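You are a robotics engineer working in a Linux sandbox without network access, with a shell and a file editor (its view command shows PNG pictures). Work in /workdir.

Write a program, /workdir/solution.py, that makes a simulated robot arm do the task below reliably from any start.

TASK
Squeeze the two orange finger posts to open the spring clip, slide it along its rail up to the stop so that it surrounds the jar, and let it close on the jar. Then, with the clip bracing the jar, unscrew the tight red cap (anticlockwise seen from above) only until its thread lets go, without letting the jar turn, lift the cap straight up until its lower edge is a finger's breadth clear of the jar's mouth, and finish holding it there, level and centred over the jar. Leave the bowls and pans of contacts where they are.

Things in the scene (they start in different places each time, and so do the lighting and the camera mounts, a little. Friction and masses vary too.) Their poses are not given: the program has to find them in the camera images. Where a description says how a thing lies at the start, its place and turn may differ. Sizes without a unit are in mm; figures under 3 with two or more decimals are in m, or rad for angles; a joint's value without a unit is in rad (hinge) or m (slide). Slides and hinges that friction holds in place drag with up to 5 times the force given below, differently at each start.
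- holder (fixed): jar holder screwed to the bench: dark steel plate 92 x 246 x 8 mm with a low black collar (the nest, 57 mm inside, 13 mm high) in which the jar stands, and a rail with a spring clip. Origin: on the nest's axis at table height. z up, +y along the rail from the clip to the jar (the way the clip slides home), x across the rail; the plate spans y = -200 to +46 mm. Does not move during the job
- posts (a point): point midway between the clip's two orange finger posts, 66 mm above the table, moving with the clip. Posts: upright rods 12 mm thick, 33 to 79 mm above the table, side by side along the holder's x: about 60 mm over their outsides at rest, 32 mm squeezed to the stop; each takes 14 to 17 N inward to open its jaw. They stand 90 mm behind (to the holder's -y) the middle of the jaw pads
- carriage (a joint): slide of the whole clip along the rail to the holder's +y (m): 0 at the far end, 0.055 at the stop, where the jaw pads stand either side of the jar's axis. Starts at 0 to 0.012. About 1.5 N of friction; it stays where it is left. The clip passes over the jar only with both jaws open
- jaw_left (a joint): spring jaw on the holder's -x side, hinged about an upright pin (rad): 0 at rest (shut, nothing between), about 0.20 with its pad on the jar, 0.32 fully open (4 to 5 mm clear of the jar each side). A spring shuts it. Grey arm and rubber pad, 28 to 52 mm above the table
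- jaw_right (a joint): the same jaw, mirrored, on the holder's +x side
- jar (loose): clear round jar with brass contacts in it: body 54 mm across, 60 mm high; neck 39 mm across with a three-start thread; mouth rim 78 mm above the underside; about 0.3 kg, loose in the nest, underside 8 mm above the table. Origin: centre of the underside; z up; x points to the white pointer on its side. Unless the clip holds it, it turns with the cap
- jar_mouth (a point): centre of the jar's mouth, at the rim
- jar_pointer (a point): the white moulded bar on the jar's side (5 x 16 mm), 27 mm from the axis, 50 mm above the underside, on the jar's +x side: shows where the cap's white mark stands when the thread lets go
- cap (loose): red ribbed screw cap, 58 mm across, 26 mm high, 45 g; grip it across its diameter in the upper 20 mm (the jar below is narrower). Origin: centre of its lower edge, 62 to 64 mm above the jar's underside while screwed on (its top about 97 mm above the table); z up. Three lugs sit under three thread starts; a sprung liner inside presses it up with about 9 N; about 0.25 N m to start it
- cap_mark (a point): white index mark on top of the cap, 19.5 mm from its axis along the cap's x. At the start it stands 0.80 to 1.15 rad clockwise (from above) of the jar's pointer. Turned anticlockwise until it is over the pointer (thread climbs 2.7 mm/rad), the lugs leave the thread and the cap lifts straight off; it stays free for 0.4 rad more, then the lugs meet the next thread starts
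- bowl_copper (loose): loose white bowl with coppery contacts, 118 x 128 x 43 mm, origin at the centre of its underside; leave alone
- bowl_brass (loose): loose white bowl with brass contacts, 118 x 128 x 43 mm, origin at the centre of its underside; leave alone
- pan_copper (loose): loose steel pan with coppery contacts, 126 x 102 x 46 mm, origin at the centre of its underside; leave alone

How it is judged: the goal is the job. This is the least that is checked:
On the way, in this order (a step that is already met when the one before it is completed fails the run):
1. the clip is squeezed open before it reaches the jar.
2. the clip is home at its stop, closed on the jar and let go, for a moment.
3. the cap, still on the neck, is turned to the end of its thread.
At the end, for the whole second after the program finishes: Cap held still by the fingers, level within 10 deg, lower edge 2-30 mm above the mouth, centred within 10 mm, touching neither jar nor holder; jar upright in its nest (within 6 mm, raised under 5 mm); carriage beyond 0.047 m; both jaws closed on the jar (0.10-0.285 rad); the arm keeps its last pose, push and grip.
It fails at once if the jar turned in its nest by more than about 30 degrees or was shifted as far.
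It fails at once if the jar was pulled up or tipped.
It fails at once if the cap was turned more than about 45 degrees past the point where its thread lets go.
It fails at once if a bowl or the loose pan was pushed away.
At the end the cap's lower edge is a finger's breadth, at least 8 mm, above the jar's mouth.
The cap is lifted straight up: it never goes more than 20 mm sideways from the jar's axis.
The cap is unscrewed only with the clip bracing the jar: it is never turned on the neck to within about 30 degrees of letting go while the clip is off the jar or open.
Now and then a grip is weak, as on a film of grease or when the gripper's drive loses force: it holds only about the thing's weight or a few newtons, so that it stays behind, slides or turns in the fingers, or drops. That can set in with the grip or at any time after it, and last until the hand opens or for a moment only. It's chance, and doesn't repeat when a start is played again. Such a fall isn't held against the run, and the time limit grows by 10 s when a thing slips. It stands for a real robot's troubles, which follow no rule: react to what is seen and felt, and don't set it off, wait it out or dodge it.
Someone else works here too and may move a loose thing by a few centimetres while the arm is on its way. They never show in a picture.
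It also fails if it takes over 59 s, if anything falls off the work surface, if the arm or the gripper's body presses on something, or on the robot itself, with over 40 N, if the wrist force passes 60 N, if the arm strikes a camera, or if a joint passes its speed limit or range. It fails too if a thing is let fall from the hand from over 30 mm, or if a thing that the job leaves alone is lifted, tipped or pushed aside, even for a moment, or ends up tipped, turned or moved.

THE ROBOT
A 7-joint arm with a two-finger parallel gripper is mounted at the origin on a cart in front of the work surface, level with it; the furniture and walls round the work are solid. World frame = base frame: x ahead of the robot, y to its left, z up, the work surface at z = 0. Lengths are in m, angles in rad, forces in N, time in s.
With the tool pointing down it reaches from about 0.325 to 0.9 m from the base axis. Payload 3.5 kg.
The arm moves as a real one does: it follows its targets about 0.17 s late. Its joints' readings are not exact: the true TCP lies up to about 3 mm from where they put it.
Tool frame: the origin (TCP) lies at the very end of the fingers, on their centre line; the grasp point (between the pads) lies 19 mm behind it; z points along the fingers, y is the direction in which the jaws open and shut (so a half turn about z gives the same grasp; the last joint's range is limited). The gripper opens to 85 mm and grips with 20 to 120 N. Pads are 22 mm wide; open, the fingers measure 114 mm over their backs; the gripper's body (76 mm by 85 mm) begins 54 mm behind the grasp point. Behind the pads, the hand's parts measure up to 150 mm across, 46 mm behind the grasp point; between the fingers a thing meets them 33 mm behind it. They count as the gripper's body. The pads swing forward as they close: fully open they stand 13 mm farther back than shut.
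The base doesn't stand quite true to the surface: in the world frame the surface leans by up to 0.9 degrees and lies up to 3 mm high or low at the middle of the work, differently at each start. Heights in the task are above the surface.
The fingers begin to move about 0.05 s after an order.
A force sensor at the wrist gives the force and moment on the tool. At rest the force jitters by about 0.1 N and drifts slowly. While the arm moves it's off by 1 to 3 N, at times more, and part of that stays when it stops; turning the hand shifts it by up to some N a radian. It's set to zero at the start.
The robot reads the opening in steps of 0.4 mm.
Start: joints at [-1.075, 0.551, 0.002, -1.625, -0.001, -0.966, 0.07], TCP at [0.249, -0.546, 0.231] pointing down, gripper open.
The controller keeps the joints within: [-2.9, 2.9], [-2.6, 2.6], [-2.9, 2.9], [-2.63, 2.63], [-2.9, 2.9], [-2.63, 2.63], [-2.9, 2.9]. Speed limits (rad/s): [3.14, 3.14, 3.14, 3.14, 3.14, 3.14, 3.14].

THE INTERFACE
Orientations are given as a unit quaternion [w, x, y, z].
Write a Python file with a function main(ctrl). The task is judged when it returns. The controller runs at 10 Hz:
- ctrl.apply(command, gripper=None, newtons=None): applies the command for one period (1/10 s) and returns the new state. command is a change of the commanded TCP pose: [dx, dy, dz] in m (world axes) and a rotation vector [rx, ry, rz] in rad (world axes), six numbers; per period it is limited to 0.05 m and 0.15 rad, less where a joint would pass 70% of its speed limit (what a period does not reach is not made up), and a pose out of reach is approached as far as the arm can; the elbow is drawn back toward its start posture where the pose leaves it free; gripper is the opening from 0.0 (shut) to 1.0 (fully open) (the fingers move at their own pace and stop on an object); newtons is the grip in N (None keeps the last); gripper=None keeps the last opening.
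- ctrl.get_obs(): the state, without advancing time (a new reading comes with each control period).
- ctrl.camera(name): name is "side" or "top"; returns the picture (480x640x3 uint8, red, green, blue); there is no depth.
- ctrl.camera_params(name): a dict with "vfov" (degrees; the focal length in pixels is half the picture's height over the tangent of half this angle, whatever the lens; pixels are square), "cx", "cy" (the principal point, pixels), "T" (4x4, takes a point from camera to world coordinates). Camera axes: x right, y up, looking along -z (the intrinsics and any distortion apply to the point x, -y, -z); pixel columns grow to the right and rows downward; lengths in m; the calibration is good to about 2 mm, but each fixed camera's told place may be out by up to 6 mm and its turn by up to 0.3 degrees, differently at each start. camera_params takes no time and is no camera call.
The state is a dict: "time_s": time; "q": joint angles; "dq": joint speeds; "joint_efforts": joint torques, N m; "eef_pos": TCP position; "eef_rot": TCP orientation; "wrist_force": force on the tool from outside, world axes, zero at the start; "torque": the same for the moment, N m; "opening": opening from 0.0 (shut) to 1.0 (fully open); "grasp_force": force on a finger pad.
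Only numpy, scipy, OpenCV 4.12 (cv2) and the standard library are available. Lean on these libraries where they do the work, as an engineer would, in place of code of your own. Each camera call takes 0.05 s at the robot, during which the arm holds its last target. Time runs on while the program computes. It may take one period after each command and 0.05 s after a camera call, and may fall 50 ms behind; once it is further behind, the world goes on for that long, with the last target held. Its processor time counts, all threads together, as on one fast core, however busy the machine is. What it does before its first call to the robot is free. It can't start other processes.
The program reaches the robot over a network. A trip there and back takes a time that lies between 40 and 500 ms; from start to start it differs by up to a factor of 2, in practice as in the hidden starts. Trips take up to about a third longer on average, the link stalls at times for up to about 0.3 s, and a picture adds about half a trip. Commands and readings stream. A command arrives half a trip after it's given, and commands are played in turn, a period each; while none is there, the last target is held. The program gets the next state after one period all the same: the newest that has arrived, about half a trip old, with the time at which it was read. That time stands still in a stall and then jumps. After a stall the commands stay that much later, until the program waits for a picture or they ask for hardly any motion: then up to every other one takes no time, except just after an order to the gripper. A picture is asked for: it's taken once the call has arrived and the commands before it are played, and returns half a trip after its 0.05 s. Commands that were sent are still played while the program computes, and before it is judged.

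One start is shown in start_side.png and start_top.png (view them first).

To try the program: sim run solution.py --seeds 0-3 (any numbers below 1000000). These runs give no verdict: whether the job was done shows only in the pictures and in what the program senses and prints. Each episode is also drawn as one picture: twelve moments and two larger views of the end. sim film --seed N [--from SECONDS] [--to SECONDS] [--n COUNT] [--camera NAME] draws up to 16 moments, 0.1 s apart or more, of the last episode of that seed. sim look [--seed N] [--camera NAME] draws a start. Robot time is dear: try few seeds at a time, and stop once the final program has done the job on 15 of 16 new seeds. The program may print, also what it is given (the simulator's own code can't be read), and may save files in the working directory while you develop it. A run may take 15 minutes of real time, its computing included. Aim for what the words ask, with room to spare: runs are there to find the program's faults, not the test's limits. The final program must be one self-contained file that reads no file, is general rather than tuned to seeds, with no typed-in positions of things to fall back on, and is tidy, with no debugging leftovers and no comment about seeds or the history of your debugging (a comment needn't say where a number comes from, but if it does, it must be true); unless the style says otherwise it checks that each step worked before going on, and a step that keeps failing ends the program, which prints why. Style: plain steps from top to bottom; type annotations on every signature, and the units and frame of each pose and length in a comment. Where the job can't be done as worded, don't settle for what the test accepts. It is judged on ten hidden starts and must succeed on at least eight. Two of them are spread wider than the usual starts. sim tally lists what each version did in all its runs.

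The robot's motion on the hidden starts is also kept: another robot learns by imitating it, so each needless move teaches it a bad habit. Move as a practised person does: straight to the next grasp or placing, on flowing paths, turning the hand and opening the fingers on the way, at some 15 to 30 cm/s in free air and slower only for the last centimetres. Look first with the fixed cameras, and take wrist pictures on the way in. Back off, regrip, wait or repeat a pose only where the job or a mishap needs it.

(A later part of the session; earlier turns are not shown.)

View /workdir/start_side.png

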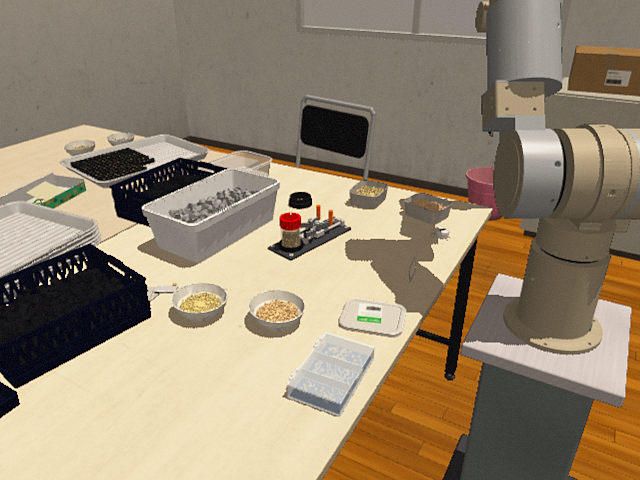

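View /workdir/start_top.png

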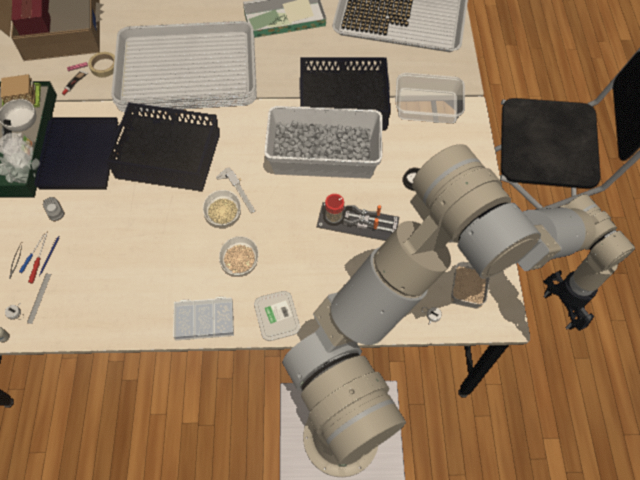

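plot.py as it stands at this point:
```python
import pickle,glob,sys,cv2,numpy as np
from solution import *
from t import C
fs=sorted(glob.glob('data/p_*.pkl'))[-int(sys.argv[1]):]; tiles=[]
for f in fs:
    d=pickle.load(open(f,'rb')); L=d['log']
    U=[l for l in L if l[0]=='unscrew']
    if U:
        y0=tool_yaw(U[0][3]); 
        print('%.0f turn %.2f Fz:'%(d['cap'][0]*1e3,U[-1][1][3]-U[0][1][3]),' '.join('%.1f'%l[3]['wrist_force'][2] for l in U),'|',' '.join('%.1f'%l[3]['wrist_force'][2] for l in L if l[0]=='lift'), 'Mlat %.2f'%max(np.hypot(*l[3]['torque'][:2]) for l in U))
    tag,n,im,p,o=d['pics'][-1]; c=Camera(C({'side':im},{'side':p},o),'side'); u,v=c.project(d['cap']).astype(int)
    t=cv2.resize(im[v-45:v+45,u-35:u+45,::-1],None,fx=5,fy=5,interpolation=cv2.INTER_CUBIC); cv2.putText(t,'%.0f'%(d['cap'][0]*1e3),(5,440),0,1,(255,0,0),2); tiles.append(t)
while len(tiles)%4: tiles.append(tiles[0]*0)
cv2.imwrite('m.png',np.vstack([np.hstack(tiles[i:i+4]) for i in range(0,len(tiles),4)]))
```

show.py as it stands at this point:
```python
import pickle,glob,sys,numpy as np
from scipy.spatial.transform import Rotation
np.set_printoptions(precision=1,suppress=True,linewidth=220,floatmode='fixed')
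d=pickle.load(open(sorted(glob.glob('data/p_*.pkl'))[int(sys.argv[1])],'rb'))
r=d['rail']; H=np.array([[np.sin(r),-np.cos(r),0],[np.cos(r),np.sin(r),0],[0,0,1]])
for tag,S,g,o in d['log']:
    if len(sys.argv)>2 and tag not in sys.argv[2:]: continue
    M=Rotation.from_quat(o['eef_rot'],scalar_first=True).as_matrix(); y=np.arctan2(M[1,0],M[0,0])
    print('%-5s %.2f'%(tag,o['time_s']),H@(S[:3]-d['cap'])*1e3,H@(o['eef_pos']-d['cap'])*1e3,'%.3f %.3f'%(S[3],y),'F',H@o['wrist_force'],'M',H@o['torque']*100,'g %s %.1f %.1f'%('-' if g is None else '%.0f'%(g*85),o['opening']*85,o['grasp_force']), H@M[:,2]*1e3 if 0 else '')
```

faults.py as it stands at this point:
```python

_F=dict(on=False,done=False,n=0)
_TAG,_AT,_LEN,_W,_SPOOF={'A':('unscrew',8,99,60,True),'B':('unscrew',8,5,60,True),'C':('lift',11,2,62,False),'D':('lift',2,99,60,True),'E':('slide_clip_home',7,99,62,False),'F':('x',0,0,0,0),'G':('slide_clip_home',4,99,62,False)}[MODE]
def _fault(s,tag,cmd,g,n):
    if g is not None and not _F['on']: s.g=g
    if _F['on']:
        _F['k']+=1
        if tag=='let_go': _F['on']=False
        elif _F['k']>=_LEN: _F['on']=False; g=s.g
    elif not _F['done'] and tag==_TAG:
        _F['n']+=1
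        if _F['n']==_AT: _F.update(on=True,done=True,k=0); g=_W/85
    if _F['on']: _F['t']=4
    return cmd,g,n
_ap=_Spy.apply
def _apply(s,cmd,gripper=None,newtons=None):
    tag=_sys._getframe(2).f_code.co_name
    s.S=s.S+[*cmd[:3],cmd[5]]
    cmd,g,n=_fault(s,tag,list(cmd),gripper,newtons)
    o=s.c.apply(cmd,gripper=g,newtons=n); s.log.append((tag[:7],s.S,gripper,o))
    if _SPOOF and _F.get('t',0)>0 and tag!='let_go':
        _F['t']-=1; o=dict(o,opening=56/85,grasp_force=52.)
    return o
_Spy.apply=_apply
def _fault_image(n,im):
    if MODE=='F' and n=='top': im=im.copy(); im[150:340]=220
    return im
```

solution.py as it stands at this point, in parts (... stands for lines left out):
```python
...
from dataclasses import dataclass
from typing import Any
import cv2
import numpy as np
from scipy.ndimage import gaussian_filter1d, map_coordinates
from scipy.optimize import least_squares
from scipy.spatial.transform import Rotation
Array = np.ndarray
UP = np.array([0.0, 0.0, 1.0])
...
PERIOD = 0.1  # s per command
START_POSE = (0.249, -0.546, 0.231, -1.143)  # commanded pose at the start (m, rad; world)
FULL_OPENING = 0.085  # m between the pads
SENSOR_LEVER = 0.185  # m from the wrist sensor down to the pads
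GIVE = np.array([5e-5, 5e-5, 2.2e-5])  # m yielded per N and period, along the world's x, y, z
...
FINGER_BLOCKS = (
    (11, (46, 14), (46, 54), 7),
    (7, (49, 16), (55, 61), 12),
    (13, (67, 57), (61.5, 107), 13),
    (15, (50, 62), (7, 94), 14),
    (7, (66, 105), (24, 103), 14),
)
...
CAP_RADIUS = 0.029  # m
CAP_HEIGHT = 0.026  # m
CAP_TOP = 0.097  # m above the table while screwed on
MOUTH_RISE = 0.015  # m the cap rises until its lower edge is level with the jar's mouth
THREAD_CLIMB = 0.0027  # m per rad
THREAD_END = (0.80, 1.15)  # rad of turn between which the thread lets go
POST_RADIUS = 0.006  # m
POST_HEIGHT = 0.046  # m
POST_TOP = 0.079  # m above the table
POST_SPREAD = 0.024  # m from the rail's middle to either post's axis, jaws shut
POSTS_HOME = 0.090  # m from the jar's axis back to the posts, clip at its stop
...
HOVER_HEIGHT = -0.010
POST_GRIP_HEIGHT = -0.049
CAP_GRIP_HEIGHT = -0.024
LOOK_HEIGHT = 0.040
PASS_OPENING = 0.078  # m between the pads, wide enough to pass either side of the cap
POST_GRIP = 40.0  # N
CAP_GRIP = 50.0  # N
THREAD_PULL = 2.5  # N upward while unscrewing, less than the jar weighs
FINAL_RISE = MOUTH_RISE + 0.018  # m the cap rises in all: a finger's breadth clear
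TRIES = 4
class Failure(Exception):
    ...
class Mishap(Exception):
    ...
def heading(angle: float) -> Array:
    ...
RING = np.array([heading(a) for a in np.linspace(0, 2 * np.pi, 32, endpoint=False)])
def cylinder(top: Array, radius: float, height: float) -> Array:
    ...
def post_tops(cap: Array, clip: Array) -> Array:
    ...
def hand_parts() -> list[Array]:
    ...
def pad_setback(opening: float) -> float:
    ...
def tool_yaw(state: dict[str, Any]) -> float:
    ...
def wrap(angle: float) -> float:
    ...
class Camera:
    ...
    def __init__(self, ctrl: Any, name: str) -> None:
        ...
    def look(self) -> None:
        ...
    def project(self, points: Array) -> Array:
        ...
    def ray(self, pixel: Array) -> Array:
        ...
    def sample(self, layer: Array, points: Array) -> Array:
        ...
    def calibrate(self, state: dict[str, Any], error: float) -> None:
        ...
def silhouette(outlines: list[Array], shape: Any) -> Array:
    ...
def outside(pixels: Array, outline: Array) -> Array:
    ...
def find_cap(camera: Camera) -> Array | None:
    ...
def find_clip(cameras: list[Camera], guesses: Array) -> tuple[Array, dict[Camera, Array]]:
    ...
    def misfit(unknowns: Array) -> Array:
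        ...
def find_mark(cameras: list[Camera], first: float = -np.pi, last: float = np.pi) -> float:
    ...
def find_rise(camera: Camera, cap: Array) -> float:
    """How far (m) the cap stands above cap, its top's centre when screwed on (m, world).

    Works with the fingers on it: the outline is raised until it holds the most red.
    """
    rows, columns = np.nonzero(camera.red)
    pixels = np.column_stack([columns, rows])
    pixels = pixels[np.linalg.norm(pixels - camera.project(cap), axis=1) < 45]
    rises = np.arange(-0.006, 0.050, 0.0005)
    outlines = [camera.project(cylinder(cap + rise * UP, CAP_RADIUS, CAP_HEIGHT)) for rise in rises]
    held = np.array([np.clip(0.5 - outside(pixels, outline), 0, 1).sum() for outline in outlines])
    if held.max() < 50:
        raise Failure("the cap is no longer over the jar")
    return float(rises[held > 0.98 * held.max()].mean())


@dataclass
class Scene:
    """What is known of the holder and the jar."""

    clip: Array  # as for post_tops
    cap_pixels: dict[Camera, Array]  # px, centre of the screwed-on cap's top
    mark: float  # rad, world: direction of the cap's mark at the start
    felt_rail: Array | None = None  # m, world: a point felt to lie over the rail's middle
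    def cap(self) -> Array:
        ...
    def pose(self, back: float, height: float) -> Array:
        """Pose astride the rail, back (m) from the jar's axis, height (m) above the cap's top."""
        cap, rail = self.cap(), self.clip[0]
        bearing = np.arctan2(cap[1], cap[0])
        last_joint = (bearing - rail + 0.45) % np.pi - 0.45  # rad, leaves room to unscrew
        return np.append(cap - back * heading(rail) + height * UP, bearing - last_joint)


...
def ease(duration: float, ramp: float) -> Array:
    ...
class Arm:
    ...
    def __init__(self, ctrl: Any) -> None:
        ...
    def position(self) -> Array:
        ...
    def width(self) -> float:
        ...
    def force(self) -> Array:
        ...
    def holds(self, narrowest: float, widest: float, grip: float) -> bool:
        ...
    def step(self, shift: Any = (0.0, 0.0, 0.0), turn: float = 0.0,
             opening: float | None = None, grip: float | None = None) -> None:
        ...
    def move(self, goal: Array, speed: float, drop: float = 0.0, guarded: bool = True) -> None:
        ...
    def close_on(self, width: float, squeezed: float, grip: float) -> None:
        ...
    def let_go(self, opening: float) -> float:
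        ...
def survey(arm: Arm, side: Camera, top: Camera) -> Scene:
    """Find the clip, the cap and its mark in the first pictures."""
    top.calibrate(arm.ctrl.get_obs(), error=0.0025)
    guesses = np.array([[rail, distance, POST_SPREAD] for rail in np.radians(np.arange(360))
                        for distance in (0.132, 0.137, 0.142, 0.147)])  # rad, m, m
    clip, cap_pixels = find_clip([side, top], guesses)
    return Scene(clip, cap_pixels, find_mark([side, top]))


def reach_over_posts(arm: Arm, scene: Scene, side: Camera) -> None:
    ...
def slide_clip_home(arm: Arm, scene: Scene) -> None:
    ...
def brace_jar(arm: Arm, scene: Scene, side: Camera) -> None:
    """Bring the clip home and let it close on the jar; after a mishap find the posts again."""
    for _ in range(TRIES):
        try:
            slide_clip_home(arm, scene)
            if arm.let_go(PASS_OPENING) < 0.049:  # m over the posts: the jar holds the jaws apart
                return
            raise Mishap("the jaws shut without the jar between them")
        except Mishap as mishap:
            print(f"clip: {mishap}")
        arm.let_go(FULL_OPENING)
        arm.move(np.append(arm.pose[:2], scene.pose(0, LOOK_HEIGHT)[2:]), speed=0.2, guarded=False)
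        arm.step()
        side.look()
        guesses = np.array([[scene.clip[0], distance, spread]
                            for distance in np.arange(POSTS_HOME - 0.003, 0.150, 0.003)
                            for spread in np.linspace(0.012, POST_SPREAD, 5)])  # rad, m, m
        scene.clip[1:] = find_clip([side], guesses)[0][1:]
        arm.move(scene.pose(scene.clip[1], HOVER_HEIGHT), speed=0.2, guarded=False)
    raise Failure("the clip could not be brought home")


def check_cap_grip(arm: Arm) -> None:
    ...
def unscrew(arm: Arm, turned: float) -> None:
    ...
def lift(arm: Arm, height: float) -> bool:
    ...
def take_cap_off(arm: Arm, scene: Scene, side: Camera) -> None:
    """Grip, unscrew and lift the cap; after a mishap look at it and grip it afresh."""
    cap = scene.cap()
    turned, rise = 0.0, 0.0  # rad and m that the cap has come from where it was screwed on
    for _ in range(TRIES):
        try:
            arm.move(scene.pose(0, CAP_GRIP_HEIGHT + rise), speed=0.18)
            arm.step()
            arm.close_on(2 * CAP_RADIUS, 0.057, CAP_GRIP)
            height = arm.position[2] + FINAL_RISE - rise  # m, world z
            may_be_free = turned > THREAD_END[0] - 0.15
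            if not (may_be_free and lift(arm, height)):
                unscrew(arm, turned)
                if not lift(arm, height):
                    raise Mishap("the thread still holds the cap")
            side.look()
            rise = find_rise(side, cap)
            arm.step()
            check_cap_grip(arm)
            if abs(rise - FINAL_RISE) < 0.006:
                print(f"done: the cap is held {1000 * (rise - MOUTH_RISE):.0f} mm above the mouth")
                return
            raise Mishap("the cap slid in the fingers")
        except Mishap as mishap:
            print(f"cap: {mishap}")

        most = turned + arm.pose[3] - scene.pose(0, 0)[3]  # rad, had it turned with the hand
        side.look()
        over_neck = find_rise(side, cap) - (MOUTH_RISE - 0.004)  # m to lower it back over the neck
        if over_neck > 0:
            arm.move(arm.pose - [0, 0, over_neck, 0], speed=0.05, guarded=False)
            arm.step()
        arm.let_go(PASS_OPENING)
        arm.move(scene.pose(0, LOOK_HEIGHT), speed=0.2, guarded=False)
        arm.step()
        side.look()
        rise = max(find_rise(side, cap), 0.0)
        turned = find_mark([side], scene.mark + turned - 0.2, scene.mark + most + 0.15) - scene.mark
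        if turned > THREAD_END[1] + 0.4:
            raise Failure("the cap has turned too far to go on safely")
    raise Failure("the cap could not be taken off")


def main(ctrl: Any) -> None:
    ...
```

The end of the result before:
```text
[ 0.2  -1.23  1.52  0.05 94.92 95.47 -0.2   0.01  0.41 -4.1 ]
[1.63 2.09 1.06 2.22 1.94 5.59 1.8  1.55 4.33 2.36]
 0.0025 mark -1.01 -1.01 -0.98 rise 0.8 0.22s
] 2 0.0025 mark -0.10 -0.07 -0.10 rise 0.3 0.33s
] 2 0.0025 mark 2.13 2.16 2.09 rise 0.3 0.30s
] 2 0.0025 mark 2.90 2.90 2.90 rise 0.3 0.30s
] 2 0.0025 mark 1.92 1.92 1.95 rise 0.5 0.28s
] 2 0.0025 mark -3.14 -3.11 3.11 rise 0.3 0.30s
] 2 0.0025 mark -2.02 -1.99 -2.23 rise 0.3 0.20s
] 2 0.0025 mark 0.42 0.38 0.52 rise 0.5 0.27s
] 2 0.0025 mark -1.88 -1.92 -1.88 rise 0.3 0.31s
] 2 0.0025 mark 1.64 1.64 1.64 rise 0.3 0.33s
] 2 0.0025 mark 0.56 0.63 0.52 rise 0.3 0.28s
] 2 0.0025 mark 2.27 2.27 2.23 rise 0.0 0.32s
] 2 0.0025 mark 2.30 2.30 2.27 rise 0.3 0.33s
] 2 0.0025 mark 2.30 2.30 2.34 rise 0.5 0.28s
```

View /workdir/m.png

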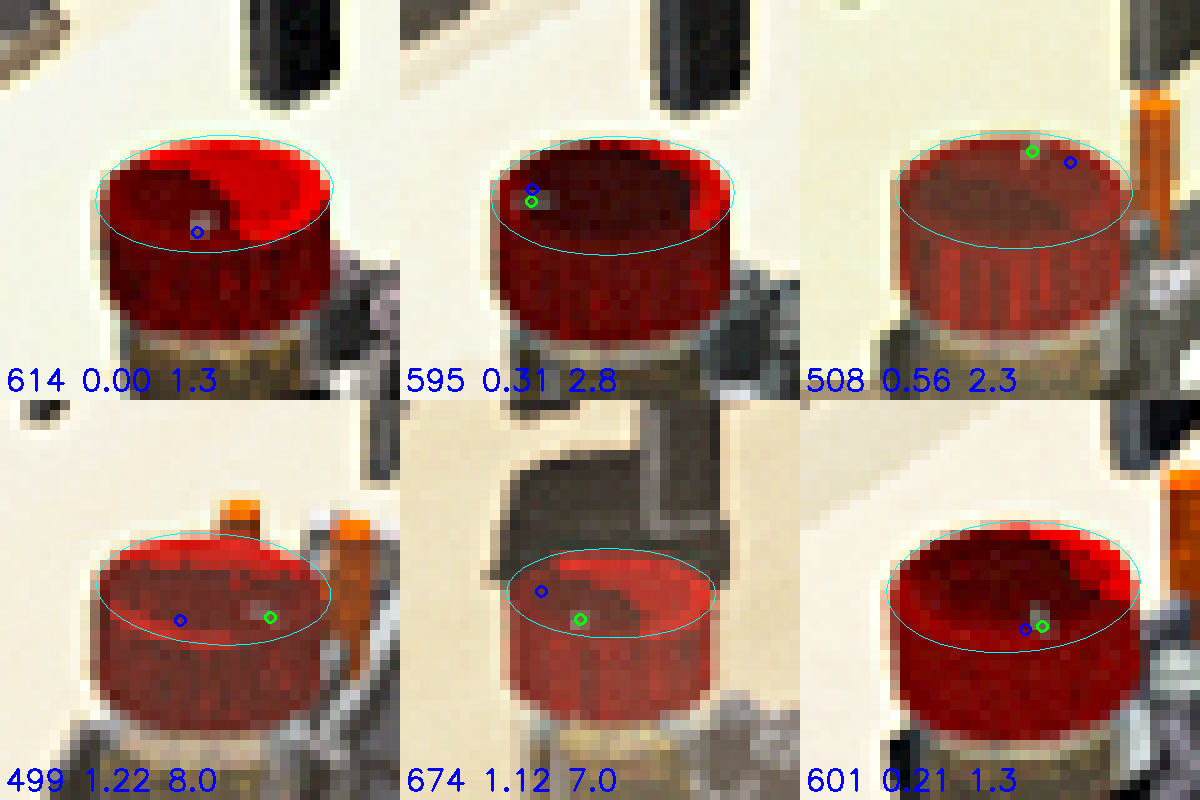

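```bash
cd /workdir; python3 - <<'E'
s=open('solution.py').read()
def rep(a,b):
    global s
    assert s.count(a)==1,a
    s=s.replace(a,b)
rep('''        cap, rail = self.cap(), self.clip[0]
        bearing = np.arctan2(cap[1], cap[0])
        last_joint = (bearing - rail + 0.45) % np.pi - 0.45  # rad, leaves room to unscrew
        return np.append(cap - back * heading(rail) + height * UP, bearing - last_joint)
''','''        return np.append(self.cap() - back * heading(self.clip[0]) + height * UP, self.yaw)
''')
rep('''    felt_rail: Array | None''','''    yaw: float = 0.0  # rad, world: the hand's yaw with its fingers either side of the rail
    felt_rail: Array | None''')
rep('''    return Scene(clip, cap_pixels, find_mark([side, top]))
''','''    scene = Scene(clip, cap_pixels, find_mark([side, top]))

    # Of the two yaws that straddle the rail, take the one that leaves the last joint room.
    x, y, _ = scene.cap()
    bearing = np.arctan2(y, x)  # rad, world: about the first joint's angle
    last_joint = (bearing - clip[0] + 0.45) % np.pi - 0.45  # rad
    scene.yaw = bearing - last_joint
    return scene
''')
rep("arm.pose[3] - scene.pose(0, 0)[3]","arm.pose[3] - scene.yaw")
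rep("np.append(arm.pose[:2], scene.pose(0, LOOK_HEIGHT)[2:]), speed=0.2, guarded=False)","np.append(arm.pose[:2], scene.pose(0, LOOK_HEIGHT)[2:]),\n                 speed=0.2, guarded=False)")
open('solution.py','w').write(s)
E
sed -i "s/'G':('slide_clip_home',4/'G':('slide_clip_home',10/" faults.py
for a in "B 8" "G 1" "A 14"; do set -- $a; (cat solution.py harness.py; echo "MODE='$1'"; cat faults.py) > dev_$1.py; echo == $1; sim run dev_$1.py --seeds $2 | grep -v -e drawn -e printed -e '^1 run'; done
cat solution.py harness.py > dev.py; for s in 20 25 27 30 42; do sim run dev.py --seeds $s | grep -v -e drawn -e printed -e '^1 run'; done; python3 plot.py 8
```

View /workdir/m.png

```text
== B
seed 8: ran (18.97 s, 0.12 s of it while the program computed)
  peaks (forces smoothed over 0.04 s; joint_speed as a share of its limit): {'wrist_N': 22.27, 'joint_speed': 0.24}
    cap: the thread still holds the cap
    done: the cap is held 17 mm above the mouth
    cap [507.7  54.8  94.6] rail 84 first [-3.4  0.3  4.2] second [-2.1  1.7  1.3] cams [('side', 0.0012), ('top', 0.0025)] end [-0.4  0.2 10.2]
== G
seed 1: ran (18.83 s, 0.12 s of it while the program computed)
  peaks (forces smoothed over 0.04 s; joint_speed as a share of its limit): {'wrist_N': 15.16, 'joint_speed': 0.19}
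    clip: the posts slipped from the grip
    done: the cap is held 17 mm above the mouth
    cap [583.9 195.5  94.6] rail 119 first [-0.9 -1.2  2.7] second [ 0.4 -0.3 -0.2] cams [('side', 0.0012), ('top', 0.0025)] end [ 1.  -0.6 10.7]
== A
seed 14: ran (21.71 s, 0.09 s of it while the program computed)
  peaks (forces smoothed over 0.04 s; joint_speed as a share of its limit): {'wrist_N': 22.32, 'joint_speed': 0.25}
    cap: the thread was not felt to let go
    done: the cap is held 17 mm above the mouth
    cap [653.4 155.7  96. ] rail 106 first [-2.3  0.4  0.6] second [-0.4  0.4  0.3] cams [('side', 0.0012), ('top', 0.0025)] end [-0.7 -0.3 11. ]
seed 20: ran (15.93 s, 0.12 s of it while the program computed)
  peaks (forces smoothed over 0.04 s; joint_speed as a share of its limit): {'wrist_N': 29.53, 'joint_speed': 0.24}
    done: the cap is held 20 mm above the mouth
    cap [479.2  37.2  95. ] rail 76 first [-3.4  2.   2.8] second [-3.3  2.3  2. ] cams [('side', 0.0012), ('top', 0.0025)] end [-0.5 -0.9 10.8]
seed 25: ran (13.98 s, 0.13 s of it while the program computed)
  peaks (forces smoothed over 0.04 s; joint_speed as a share of its limit): {'wrist_N': 28.98, 'joint_speed': 0.22}
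    done: the cap is held 19 mm above the mouth
    cap [510.9 -70.7  95.3] rail 86 first [-2.5 -0.4  2.1] second [-0.5  0.5  0.3] cams [('side', 0.0012), ('top', 0.0025)] end [ 0.5 -1.3 11.1]
seed 27: ran (14.66 s, 0.1 s of it while the program computed)
  peaks (forces smoothed over 0.04 s; joint_speed as a share of its limit): {'wrist_N': 17.97, 'joint_speed': 0.2}
    done: the cap is held 20 mm above the mouth
    cap [668.8 -63.8  96.8] rail 90 first [-5.6  1.1  0.6] second [-1.9  1.7  1.1] cams [('side', 0.0012), ('top', 0.0025)] end [ 1.2 -1.7 11.1]
seed 30: ran (13.09 s, 0.07 s of it while the program computed)
  peaks (forces smoothed over 0.04 s; joint_speed as a share of its limit): {'wrist_N': 28.37, 'joint_speed': 0.24}
    done: the cap is held 18 mm above the mouth
    cap [515.8 -14.9  93.5] rail 80 first [5.5 0.5 3.5] second [-5.3  6.2  3.5] cams [('side', 0.0012)] end [ 0.4 -0.7 10.7]
seed 42: ran (13.94 s, 0.09 s of it while the program computed)
  peaks (forces smoothed over 0.04 s; joint_speed as a share of its limit): {'wrist_N': 18.77, 'joint_speed': 0.17}
    done: the cap is held 19 mm above the mouth
    cap [600.3 109.7 100. ] rail 125 first [ 3.6 -0.8 -1.7] second [ 0.7 -0.2 -0.1] cams [('side', 0.0012), ('top', 0.0025)] end [ 0.4 -1.3 10.5]
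508 turn 0.58 Fz: 2.2 2.1 2.0 0.1 0.1 -0.6 -1.6 -2.4 -0.3 0.1 -0.1 0.8 0.1 4.5 1.2 0.7 0.9 0.9 -0.1 -2.1 -2.4 -3.8 -3.2 -2.6 -0.6 1.9 | 3.9 2.4 -6.4 -9.0 3.2 1.9 0.7 0.5 0.5 -0.4 -0.5 -0.4 -0.9 -0.1 -0.7 -0.1 0.7 0.2 -0.5 Mlat 0.45
584 turn 1.05 Fz: -1.3 -0.7 -0.7 -0.8 -0.1 -0.5 -2.2 -1.5 -1.3 -2.2 -2.3 -2.6 -2.3 -1.9 -2.7 -2.9 -0.2 2.8 2.0 | 1.8 2.0 1.3 0.3 -0.7 -0.7 -0.6 -0.6 -0.7 -0.7 -0.4 -1.1 0.4 -0.2 -0.4 Mlat 0.58
653 turn 0.89 Fz: 0.6 0.7 0.7 1.3 1.2 -0.1 -0.3 0.8 -6.2 -0.3 -0.2 0.0 0.2 -0.1 -0.1 0.5 0.5 0.4 -0.4 0.6 0.4 -0.2 -0.1 -0.2 -0.0 -0.3 0.3 -0.1 2.1 2.6 2.8 2.9 2.8 2.7 0.7 -0.6 -2.2 -2.4 -2.1 -2.6 -2.7 -2.4 -2.8 -2.0 -1.8 -0.3 2.7 | 2.2 1.9 2.0 1.0 0.8 -0.0 -0.8 -0.6 -0.8 -1.1 -0.9 -0.3 -1.1 -0.6 -1.4 -0.7 -0.1 Mlat 0.73
479 turn 1.21 Fz: 1.1 1.8 2.1 2.8 3.1 3.7 3.0 1.6 0.1 -1.4 -0.7 -1.9 -3.4 -5.8 -6.7 -7.5 -8.4 -9.4 -9.5 -8.3 -7.1 -6.1 -5.0 -3.8 -2.7 -0.9 0.5 3.6 | 4.0 2.8 2.8 2.7 1.5 0.7 0.1 0.0 -0.3 -0.4 -0.9 -1.0 -0.6 -0.8 -0.5 -0.6 -0.5 -0.8 -1.1 -0.7 -0.9 Mlat 0.55
511 turn 0.93 Fz: 0.4 0.4 2.0 3.2 2.8 3.2 2.2 0.1 -1.1 -1.8 -1.4 -1.8 -2.5 -2.3 -2.9 -2.7 -3.0 -2.7 -2.6 3.1 | 2.9 2.7 2.5 2.5 2.0 1.0 0.1 -0.2 -0.6 -0.5 0.0 0.2 -0.2 -0.2 -0.2 -0.4 0.4 -0.7 -0.3 Mlat 0.52
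669 turn 1.18 Fz: 0.9 -0.1 0.2 0.3 0.4 0.2 0.0 -0.9 -2.1 -1.0 -1.7 -1.6 -2.5 -2.3 -1.8 -1.3 -2.1 -1.9 -2.6 -1.6 -1.9 -2.1 -0.9 2.9 | 2.7 2.3 1.8 1.7 1.0 -0.0 -0.3 -0.8 -0.5 -0.4 -0.4 -0.3 -0.4 -0.3 -0.7 -0.4 -0.2 Mlat 0.77
516 turn 1.01 Fz: 0.0 1.1 1.6 1.9 1.7 0.9 -0.1 -1.6 -1.8 -1.6 -2.9 -3.4 -4.1 -3.5 -3.2 -0.2 2.9 1.7 | 3.0 2.2 1.3 0.4 -0.6 -0.6 -1.7 -0.6 -1.2 -0.4 -0.7 -0.0 -0.1 -0.4 Mlat 0.32
600 turn 0.89 Fz: -1.3 -1.6 -2.9 -2.2 -2.2 -3.1 -2.8 -3.8 -3.7 -2.0 -1.9 -2.4 -3.0 -2.7 -1.8 1.4 | 4.0 2.9 1.9 0.9 0.7 -0.5 -0.7 -0.6 -0.7 -0.9 -1.0 -0.8 -0.3 -0.6 -0.6 Mlat 0.51
```

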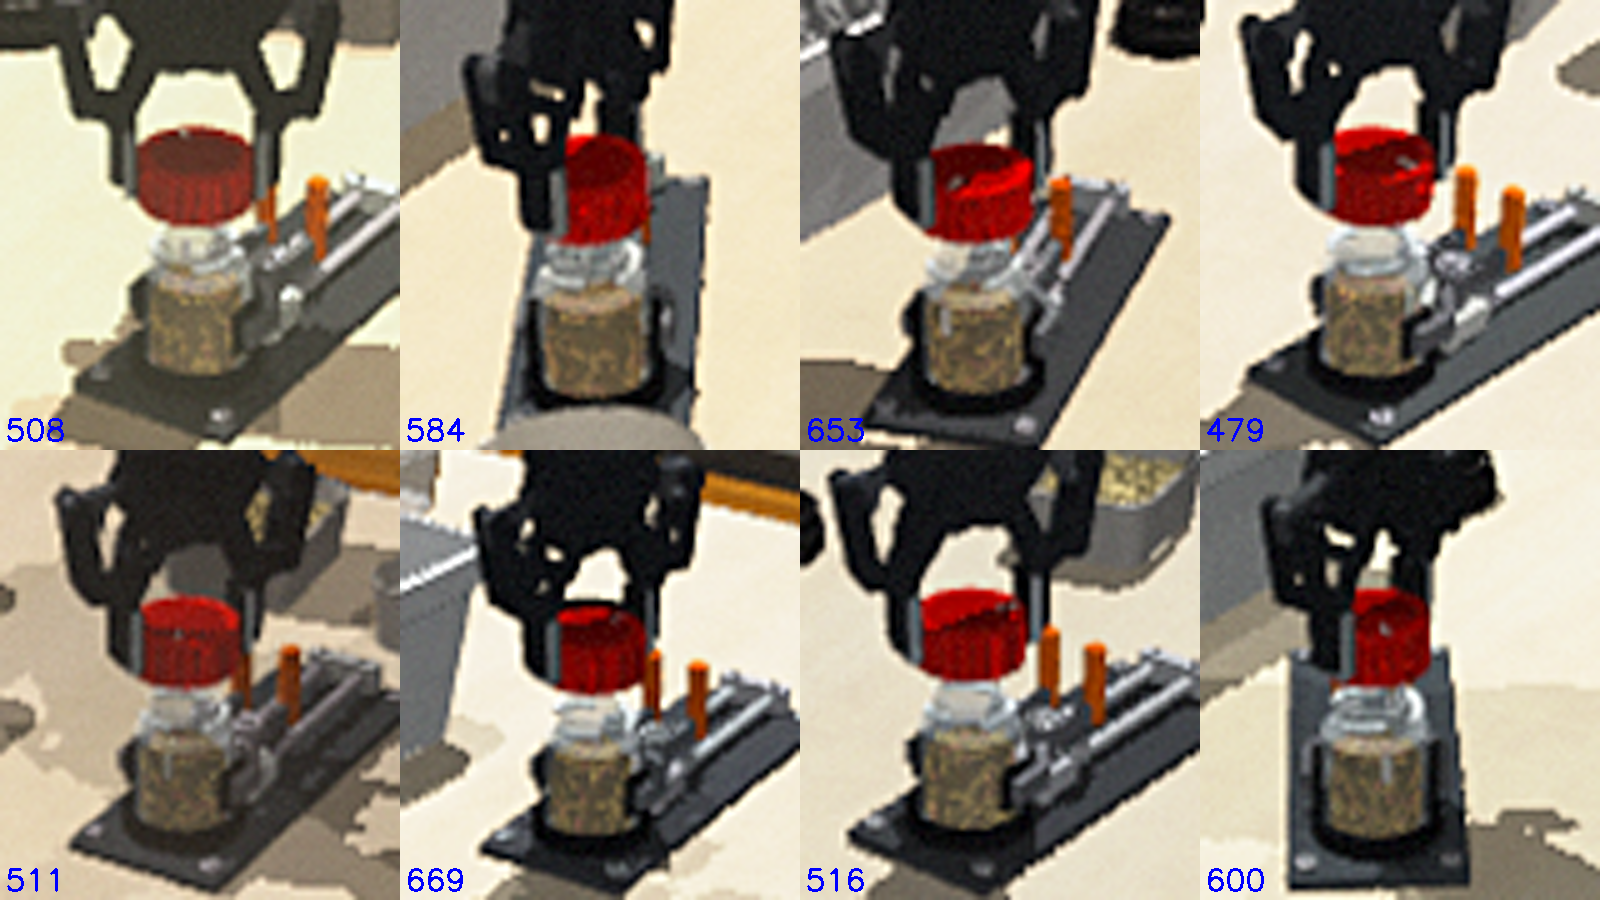

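```bash
cd /workdir; python3 show.py -5 close_o slide_c let_go unscrew lift| cut -c1-150; python3 show.py -2 slide_c let_go | tail -14 | cut -c1-150
```

```text
close_o 4.25 [  -3.3 -138.7  -47.0] [  -4.1 -138.9  -41.5] -1.810 -1.810 F [ 2.0  0.1 -0.3] M [ 2.3 -4.0  0.1] g 79 85.0 0.0 
close_o 4.35 [  -3.3 -138.7  -47.0] [  -4.0 -138.9  -45.4] -1.810 -1.810 F [ 1.6  0.9 -0.8] M [-0.9 -0.7 -0.4] g 73 80.0 0.0 
close_o 4.43 [  -3.3 -138.7  -46.8] [  -3.6 -138.8  -46.2] -1.810 -1.810 F [ 1.5  0.5 -0.2] M [ 0.4 -1.9 -3.3] g 67 75.7 0.0 
close_o 4.54 [  -3.3 -138.7  -45.5] [  -3.3 -138.5  -46.3] -1.810 -1.811 F [ 1.6  0.8 -0.0] M [ 0.1 -0.9 -0.3] g 61 68.5 0.0 
close_o 4.65 [  -3.3 -138.7  -44.4] [  -0.6 -138.6  -46.0] -1.810 -1.809 F [6.8 0.9 2.3] M [  1.8 -77.7   1.4] g 55 62.0 1.1 
close_o 4.75 [  -3.1 -138.7  -43.4] [   0.1 -139.0  -44.9] -1.810 -1.811 F [ 5.4 -0.7 12.5] M [-18.6 -84.1 -14.4] g 49 55.8 11.6 
close_o 4.84 [  -2.9 -138.7  -42.4] [  -0.3 -139.1  -44.0] -1.810 -1.812 F [ 4.7 -1.2 17.4] M [-35.6 -88.1 -21.4] g 43 50.8 12.9 
close_o 4.94 [  -2.6 -138.8  -41.4] [  -0.5 -139.2  -43.0] -1.810 -1.811 F [ 4.0 -1.2 16.3] M [-34.7 -76.2 -20.1] g 37 44.7 14.1 
close_o 5.05 [  -2.4 -138.9  -40.9] [  -0.9 -139.3  -41.9] -1.810 -1.811 F [ 4.5 -0.1 10.2] M [  7.6 -68.9  -8.4] g 31 38.2 15.1 
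close_o 5.14 [  -2.2 -138.9  -40.6] [  -1.5 -139.2  -41.4] -1.810 -1.811 F [ 3.9 -1.2  8.3] M [-38.8 -75.2  -7.3] g 25 33.9 16.8 
close_o 5.24 [  -2.0 -139.0  -40.4] [   0.4 -139.2  -40.6] -1.810 -1.807 F [ 9.1 -2.7  4.4] M [ -57.9 -117.3   15.3] g 21 28.1 38.3 
slide_c 5.35 [  -1.7 -138.5  -40.3] [   0.3 -139.0  -40.5] -1.810 -1.807 F [ 8.8 -1.0 -3.3] M [ -18.7 -157.1   13.2] g - 27.7 41.3 
slide_c 5.45 [  -1.3 -136.3  -40.4] [   0.3 -139.0  -40.4] -1.810 -1.807 F [ 8.8 -1.2 -5.7] M [ -29.5 -156.4   13.0] g - 27.7 41.2 
slide_c 5.55 [  -0.9 -132.1  -40.5] [   0.3 -138.9  -40.3] -1.810 -1.808 F [ 8.5 -2.4 -6.9] M [ -49.2 -154.4   14.7] g - 27.7 41.2 
slide_c 5.65 [  -0.5 -126.7  -40.7] [   0.3 -138.4  -40.3] -1.810 -1.809 F [ 8.1 -3.1 -7.8] M [ -58.3 -145.0   17.6] g - 27.7 41.1 
slide_c 5.75 [  -0.1 -121.2  -40.8] [   0.3 -135.4  -40.3] -1.810 -1.810 F [ 7.0 -2.7 -9.8] M [ -58.4 -137.9   16.7] g - 27.7 41.0 
slide_c 5.84 [   0.3 -115.6  -41.0] [   0.4 -131.3  -40.3] -1.810 -1.809 F [ 7.0 -2.9 -9.4] M [ -58.9 -126.0   15.8] g - 27.7 41.1 
slide_c 5.95 [   0.6 -110.1  -41.2] [   0.4 -125.5  -40.4] -1.810 -1.808 F [ 5.3 -3.3 -6.2] M [ -59.1 -107.3   11.4] g - 27.7 41.3 
slide_c 6.04 [   0.9 -104.6  -41.4] [   0.5 -120.3  -40.6] -1.810 -1.807 F [ 4.5 -2.9 -3.8] M [-57.7 -95.6  11.7] g - 27.7 41.4 
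slide_c 6.15 [  1.2 -99.0 -41.4] [   0.5 -114.1  -40.6] -1.810 -1.808 F [ 4.1 -2.1 -0.3] M [-58.9 -86.4  14.6] g - 27.7 41.5 
slide_c 6.24 [  1.4 -93.5 -41.4] [   0.5 -109.0  -40.7] -1.810 -1.809 F [ 3.8 -2.3  1.2] M [-56.6 -73.1  14.0] g - 27.7 41.6 
slide_c 6.35 [  1.6 -88.1 -41.4] [   0.6 -102.9  -40.8] -1.810 -1.809 F [ 2.3 -2.4  3.0] M [-56.6 -60.8  14.7] g - 27.7 41.7 
slide_c 6.38 [  1.7 -84.0 -41.3] [   0.6 -101.5  -40.9] -1.810 -1.809 F [ 2.1 -2.4  3.5] M [-55.1 -55.9  11.5] g - 27.7 41.8 
slide_c 6.38 [  1.9 -81.7 -41.2] [   0.6 -101.5  -40.9] -1.810 -1.809 F [ 2.1 -2.4  3.5] M [-55.1 -55.9  11.5] g - 27.7 41.8 
slide_c 6.64 [  2.0 -81.2 -41.1] [  0.6 -90.2 -40.9] -1.810 -1.810 F [ 1.2 -5.9  3.4] M [-114.8  -36.6   15.0] g - 27.7 41.8 
slide_c 6.75 [  2.1 -80.5 -41.1] [  0.6 -90.1 -40.9] -1.810 -1.811 F [ 1.7 -9.2  3.5] M [-180.1  -42.9   17.2] g - 27.7 41.8 
slide_c 6.84 [  2.2 -79.8 -41.0] [  0.6 -89.9 -40.7] -1.810 -1.813 F [  2.5 -17.2   2.0] M [-336.8  -53.9   21.1] g - 27.7 41.8 
let_go 6.95 [  1.1 -86.7 -40.8] [  0.5 -89.7 -40.6] -1.810 -1.814 F [  3.0 -24.8   0.0] M [-475.1  -68.7   24.7] g 32 27.7 41.7 
let_go 7.05 [  1.1 -86.7 -40.8] [  0.5 -89.6 -40.5] -1.810 -1.815 F [  3.4 -27.5  -0.7] M [-530.5  -75.8   24.7] g 44 27.7 41.6 
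let_go 7.15 [  1.1 -86.7 -40.8] [  0.5 -89.5 -40.5] -1.810 -1.816 F [  3.8 -29.1  -2.1] M [-558.2  -79.7   27.3] g 56 27.7 41.6 
let_go 7.24 [  1.1 -86.7 -40.8] [ -0.1 -89.2 -40.7] -1.810 -1.819 F [  1.7 -27.3  -5.2] M [-546.7  -38.1   -2.7] g 68 31.3 17.3 
let_go 7.34 [  1.1 -86.7 -40.8] [ -0.6 -89.2 -41.2] -1.810 -1.819 F [  2.5 -15.0 -12.0] M [-294.5  -78.2  -13.7] g 78 36.4 15.7 
let_go 7.45 [  1.1 -86.7 -40.8] [ -0.2 -85.4 -41.3] -1.810 -1.813 F [1.9 1.3 0.7] M [ 6.9 -2.7  0.3] g 78 49.7 0.0 
close_o 8.55 [ -0.0   0.0 -24.0] [  0.1 -14.9 -26.9] -1.810 -1.806 F [ 0.8  0.1 -0.5] M [ 4.1 -2.2 -0.8] g 72 77.8 0.0 
close_o 8.65 [ -0.0   0.0 -23.8] [ -0.1  -5.6 -25.0] -1.810 -1.807 F [ 1.1  1.2 -0.5] M [ 6.3 -1.9 -1.1] g 66 77.8 0.0 
close_o 8.74 [  0.0   0.0 -23.1] [ -0.3  -1.7 -24.3] -1.810 -1.809 F [ 1.3  0.6 -0.1] M [ 4.8 -1.9 -2.0] g 60 77.8 0.0 
close_o 8.83 [  0.0   0.0 -23.1] [ -0.2  -1.1 -23.9] -1.810 -1.810 F [ 1.3  0.6 -0.2] M [ 2.6 -1.9 -1.6] g 54 74.6 0.0 
close_o 8.95 [  0.0   0.0 -23.1] [  0.0  -1.5 -23.6] -1.810 -1.812 F [ 1.4 -0.1 -0.1] M [-1.0 -1.3 -2.2] g 49 66.7 0.0 
close_o 9.05 [ -0.0  -0.0 -23.1] [  0.1  -0.6 -23.4] -1.810 -1.811 F [ 1.7  0.4 -0.3] M [ 1.2 -2.5 -2.0] g 49 60.9 0.0 
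close_o 9.15 [  0.0  -0.0 -23.1] [  0.9  -0.1 -22.7] -1.810 -1.810 F [ 1.1 -0.3  4.1] M [-9.9  8.8 -1.9] g 49 55.8 52.3 
unscrew 9.25 [ -0.0  -0.0 -22.9] [  0.8  -0.0 -22.5] -1.790 -1.810 F [ 2.2 -0.2  1.1] M [ -8.9 -16.7  -0.8] g - 55.8 52.8 
unscrew 9.34 [  0.0  -0.1 -22.7] [  0.8  -0.0 -22.5] -1.750 -1.810 F [ 3.0 -0.4  1.8] M [-12.9 -34.5  -0.3] g - 55.8 52.9 
unscrew 9.44 [  0.1  -0.1 -22.5] [  0.7  -0.0 -22.5] -1.690 -1.810 F [ 3.4 -0.5  2.1] M [-15.0 -43.7  -0.1] g - 55.8 52.9 
unscrew 9.55 [  0.2  -0.2 -22.2] [  0.5  -0.0 -22.6] -1.620 -1.808 F [ 4.1 -0.7  2.8] M [-17.0 -52.5   0.2] g - 55.8 52.9 
unscrew 9.64 [  0.3  -0.2 -21.9] [  0.1   0.0 -22.6] -1.558 -1.797 F [ 3.4 -0.2  3.1] M [ -8.8 -43.3  -4.1] g - 55.8 53.0 
unscrew 9.73 [  0.5  -0.3 -21.7] [ -0.3   0.1 -22.5] -1.547 -1.771 F [2.7 0.3 3.7] M [  2.3 -29.7  -3.8] g - 55.8 53.0 
unscrew 9.85 [  0.5  -0.3 -21.5] [ -0.7   0.0 -22.4] -1.521 -1.717 F [1.6 0.2 3.0] M [  5.3 -17.5  -6.7] g - 55.8 53.0 
unscrew 9.95 [  0.6  -0.3 -21.2] [ -0.8  -0.2 -22.1] -1.467 -1.657 F [1.9 0.5 1.6] M [  3.2 -13.3  -5.5] g - 55.8 52.9 
unscrew 10.05 [  0.6  -0.3 -21.0] [ -1.0  -0.3 -21.9] -1.407 -1.600 F [1.5 1.1 0.1] M [ 9.4 -9.0 -6.3] g - 55.8 52.8 
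unscrew 10.15 [  0.6  -0.3 -20.8] [ -1.0  -0.4 -21.8] -1.350 -1.565 F [-0.0  0.6 -1.4] M [ 5.5  4.5 -5.3] g - 55.8 53.0 
unscrew 10.24 [  0.6  -0.2 -20.6] [ -1.0  -0.6 -21.7] -1.315 -1.537 F [-0.2 -0.2 -0.7] M [-4.8 17.5 -6.7] g - 55.8 53.0 
unscrew 10.35 [  0.6  -0.3 -20.5] [ -0.8  -0.7 -21.5] -1.287 -1.491 F [-0.2 -1.2 -1.9] M [-15.3  18.6  -5.3] g - 55.8 53.3 
unscrew 10.45 [  0.5  -0.3 -20.4] [ -0.6  -0.7 -21.3] -1.241 -1.438 F [-0.1 -0.9 -3.4] M [-16.7   7.6  -6.7] g - 55.8 53.7 
unscrew 10.55 [  0.5  -0.4 -20.3] [ -0.6  -0.7 -21.1] -1.188 -1.385 F [ 0.4 -0.6 -5.8] M [-14.9   0.8  -6.7] g - 55.8 54.0 
unscrew 10.65 [  0.5  -0.4 -20.2] [ -0.6  -0.7 -21.0] -1.135 -1.341 F [ 0.2 -0.2 -6.7] M [-12.5   0.7  -5.5] g - 55.8 54.2 
unscrew 10.74 [  0.5  -0.5 -20.2] [ -0.6  -0.7 -20.9] -1.091 -1.308 F [ 0.3 -1.1 -7.5] M [-13.2   4.0  -7.4] g - 55.8 54.4 
unscrew 10.83 [  0.4  -0.5 -20.2] [ -0.5  -0.6 -20.7] -1.058 -1.271 F [-0.2 -0.4 -8.4] M [-16.4   3.9  -6.2] g - 55.8 54.6 
unscrew 10.95 [  0.4  -0.6 -20.2] [ -0.4  -0.5 -20.6] -1.021 -1.216 F [ 0.1 -0.5 -9.4] M [-9.8  0.8 -6.8] g - 55.8 54.7 
unscrew 11.04 [  0.4  -0.6 -20.2] [ -0.3  -0.5 -20.4] -0.966 -1.170 F [-0.2 -0.5 -9.5] M [-3.6 -1.1 -6.1] g - 55.8 54.7 
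unscrew 11.15 [  0.4  -0.6 -20.2] [ -0.2  -0.4 -20.3] -0.920 -1.119 F [-0.2  0.3 -8.3] M [ 3.6 -0.0 -5.8] g - 55.8 54.7 
unscrew 11.22 [  0.4  -0.6 -20.2] [ -0.1  -0.4 -20.2] -0.875 -1.089 F [-0.5  0.5 -7.1] M [ 6.0 -2.7 -5.1] g - 55.8 54.7 
unscrew 11.32 [  0.4  -0.6 -20.2] [  0.0  -0.3 -20.1] -0.839 -1.051 F [-1.0  0.5 -6.1] M [11.7 -0.2 -5.9] g - 55.8 54.8 
unscrew 11.43 [  0.4  -0.6 -20.2] [  0.2  -0.3 -20.0] -0.801 -1.006 F [-0.2  0.2 -5.0] M [15.3  0.5 -4.6] g - 55.8 55.0 
unscrew 11.54 [  0.4  -0.6 -20.1] [  0.4  -0.2 -19.9] -0.756 -0.951 F [-0.3 -0.0 -3.8] M [17.3  2.4 -3.9] g - 55.8 55.0 
unscrew 11.63 [  0.4  -0.5 -20.0] [  0.3  -0.2 -19.8] -0.711 -0.909 F [-1.0  1.1 -2.7] M [21.3 13.2 -6.6] g - 55.8 55.2 
unscrew 11.75 [  0.4  -0.5 -19.9] [  0.1  -0.3 -19.7] -0.666 -0.861 F [-1.9  1.2 -0.9] M [15.7 22.8 -5.0] g - 55.8 55.3 
unscrew 11.85 [  0.3  -0.4 -19.7] [  0.1  -0.5 -19.6] -0.621 -0.822 F [-2.3  1.2  0.5] M [ 9.3 29.3 -5.0] g - 55.8 55.5 
unscrew 11.95 [  0.2  -0.4 -19.5] [  0.1  -0.7 -19.4] -0.576 -0.780 F [-3.3  0.2  3.6] M [ 0.6 39.5 -2.6] g - 55.8 55.7 
lift  12.05 [  0.1  -0.4 -17.8] [  0.1  -0.9 -19.2] -0.576 -0.736 F [-2.7 -0.7  4.0] M [-5.9 37.3 -1.0] g - 55.8 55.7 
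lift  12.15 [ -0.0  -0.5 -17.6] [  0.1  -0.9 -19.1] -0.576 -0.691 F [-2.1 -0.7  2.8] M [-9.3 34.4 -4.4] g - 55.8 55.7 
lift  12.22 [ -0.1  -0.5 -17.5] [  0.1  -0.9 -19.0] -0.576 -0.658 F [-2.4 -1.0  2.8] M [-11.0  32.4  -3.4] g - 55.8 55.7 
lift  12.35 [ -0.2  -0.5 -17.4] [  0.2  -0.9 -18.7] -0.576 -0.606 F [-1.6 -2.0  2.7] M [-14.5  24.0  -2.9] g - 55.8 55.7 
lift  12.43 [ -0.3  -0.6 -17.1] [  0.3  -0.9 -18.1] -0.576 -0.589 F [-2.1 -1.9  1.5] M [-26.7  25.2  -1.8] g - 55.8 55.6 
lift  12.55 [ -0.3  -0.7 -16.0] [  0.0  -0.6 -17.5] -0.576 -0.578 F [-1.6 -1.9  0.7] M [-24.6  11.6  -0.7] g - 55.8 55.6 
lift  12.65 [ -0.4  -0.7 -13.7] [  0.1  -0.5 -16.9] -0.576 -0.576 F [-1.7 -1.8  0.1] M [-18.8  14.7  -1.4] g - 55.8 55.5 
lift  12.74 [ -0.4  -0.8 -11.6] [  0.0  -0.5 -16.8] -0.576 -0.576 F [-1.3 -1.9  0.0] M [-20.6   8.9   0.3] g - 55.8 55.5 
lift  12.85 [ -0.5  -0.9 -11.2] [ -0.1  -0.4 -16.7] -0.576 -0.575 F [-1.3 -1.5 -0.3] M [-17.0   3.3  -0.2] g - 55.8 55.5 
lift  12.94 [ -0.5  -0.9 -11.0] [ -0.2  -0.4 -16.2] -0.576 -0.575 F [-1.0 -1.4 -0.4] M [-11.0  -1.4  -1.2] g - 55.8 55.4 
lift  13.04 [-0.5 -1.0 -9.3] [ -0.6  -0.5 -15.3] -0.576 -0.575 F [-0.8 -0.4 -0.9] M [-3.0 -0.1 -0.6] g - 55.8 55.4 
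lift  13.13 [-0.5 -1.0 -5.9] [ -0.6  -0.5 -13.2] -0.576 -0.575 F [-1.8 -0.4 -1.0] M [-1.2  2.3 -2.0] g - 55.8 55.4 
lift  13.22 [-0.5 -1.0 -0.9] [ -0.3  -0.5 -11.6] -0.576 -0.576 F [-0.9 -1.1 -0.6] M [-0.1 -0.3 -0.8] g - 55.8 55.4 
lift  13.35 [-0.5 -1.0  4.1] [ -0.5  -0.8 -10.9] -0.576 -0.576 F [-1.1 -0.7 -0.8] M [-0.6 -1.2 -1.8] g - 55.8 55.4 
lift  13.43 [-0.5 -1.0  7.5] [ -0.8  -0.9 -10.1] -0.576 -0.576 F [-0.7 -1.4 -0.5] M [ 0.7  2.1 -1.1] g - 55.8 55.4 
lift  13.55 [-0.5 -1.0  9.1] [-0.8 -1.0 -7.3] -0.576 -0.576 F [-1.0 -0.3 -0.6] M [ 0.8 -0.5 -0.4] g - 55.8 55.4 
lift  13.63 [-0.5 -1.0  9.9] [-0.7 -1.0 -3.9] -0.576 -0.576 F [-1.0 -0.4 -0.5] M [ 1.0 -1.0 -1.1] g - 55.8 55.4 
lift  13.73 [-0.5 -1.0 10.3] [-0.5 -0.9  1.0] -0.576 -0.576 F [-0.5 -1.3 -0.8] M [-0.5  0.3 -0.2] g - 55.8 55.4 
lift  13.85 [-0.5 -1.0 10.3] [-0.2 -0.9  6.0] -0.576 -0.576 F [-1.0 -0.3 -1.1] M [-0.1  0.3 -0.6] g - 55.8 55.4 
lift  13.93 [-0.5 -1.0 10.3] [-0.3 -0.9  8.2] -0.576 -0.576 F [-1.1 -0.4 -0.7] M [ 1.4 -0.2 -0.9] g - 55.8 55.4 
lift  14.04 [-0.5 -1.0 10.3] [-0.5 -0.9  9.5] -0.576 -0.576 F [-0.7 -0.8 -0.9] M [ 0.9  0.5 -1.6] g - 55.8 55.4 
slide_c 5.58 [  -1.5 -108.0  -39.2] [   0.4 -122.5  -38.6] -1.743 -1.743 F [ 4.7 -2.4  3.0] M [ -48.4 -101.6   28.8] g - 27.7 40.7 
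slide_c 5.66 [  -1.2 -102.1  -39.2] [   0.4 -118.3  -38.6] -1.743 -1.743 F [ 4.6 -2.8  2.7] M [-49.1 -88.1  28.1] g - 27.7 40.7 
slide_c 5.78 [ -1.0 -96.3 -39.1] [   0.4 -111.2  -38.6] -1.743 -1.742 F [ 4.5 -3.1  1.4] M [-52.4 -96.4  25.8] g - 27.7 40.7 
slide_c 5.88 [ -0.7 -90.4 -39.1] [   0.3 -104.4  -38.6] -1.743 -1.742 F [ 3.8 -2.0  3.2] M [ -51.1 -104.8   26.3] g - 27.7 40.7 
slide_c 5.97 [ -0.4 -84.7 -39.0] [  0.3 -98.4 -38.7] -1.743 -1.742 F [ 5.7 -1.5  2.9] M [ -51.3 -113.1   25.1] g - 27.7 40.7 
slide_c 6.08 [ -0.1 -80.3 -38.9] [  0.3 -91.9 -38.7] -1.743 -1.742 F [ 4.3 -2.3  2.5] M [ -51.6 -117.3   25.7] g - 27.7 40.7 
slide_c 6.17 [  0.2 -77.8 -38.9] [  0.3 -86.2 -38.7] -1.743 -1.741 F [ 5.2 -2.1  0.4] M [ -50.3 -119.5   24.2] g - 27.7 40.6 
slide_c 6.27 [  0.5 -77.3 -38.9] [  0.3 -85.4 -38.4] -1.743 -1.744 F [  6.5 -15.2  -5.0] M [-293.0 -138.3   29.4] g - 27.7 40.4 
slide_c 6.38 [  0.9 -76.6 -39.0] [  0.2 -85.1 -38.2] -1.743 -1.745 F [  7.6 -23.3  -9.6] M [-450.7 -159.3   30.8] g - 27.7 40.2 
let_go 6.47 [  0.3 -83.6 -38.3] [  0.2 -85.1 -38.1] -1.743 -1.746 F [  7.1 -25.6 -10.4] M [-497.6 -153.4   34.5] g 32 27.7 40.2 
let_go 6.58 [  0.3 -83.6 -38.3] [ -0.8 -84.8 -38.4] -1.743 -1.749 F [  5.0 -22.3 -11.3] M [-437.5 -109.4    8.1] g 44 31.7 19.1 
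let_go 6.67 [  0.3 -83.6 -38.3] [ -1.5 -84.5 -39.2] -1.743 -1.751 F [  4.2 -10.4 -16.5] M [-201.2 -114.4  -16.8] g 56 40.0 13.7 
let_go 6.76 [  0.3 -83.6 -38.3] [ -2.8 -81.9 -38.9] -1.743 -1.747 F [-0.5  0.2 -0.2] M [5.8 9.6 2.2] g 68 50.8 0.0 
let_go 6.88 [  0.3 -83.6 -38.3] [ -2.3 -82.4 -38.5] -1.743 -1.745 F [ 0.0 -0.1 -0.3] M [-0.1  4.3  1.0] g 78 65.2 0.0
```

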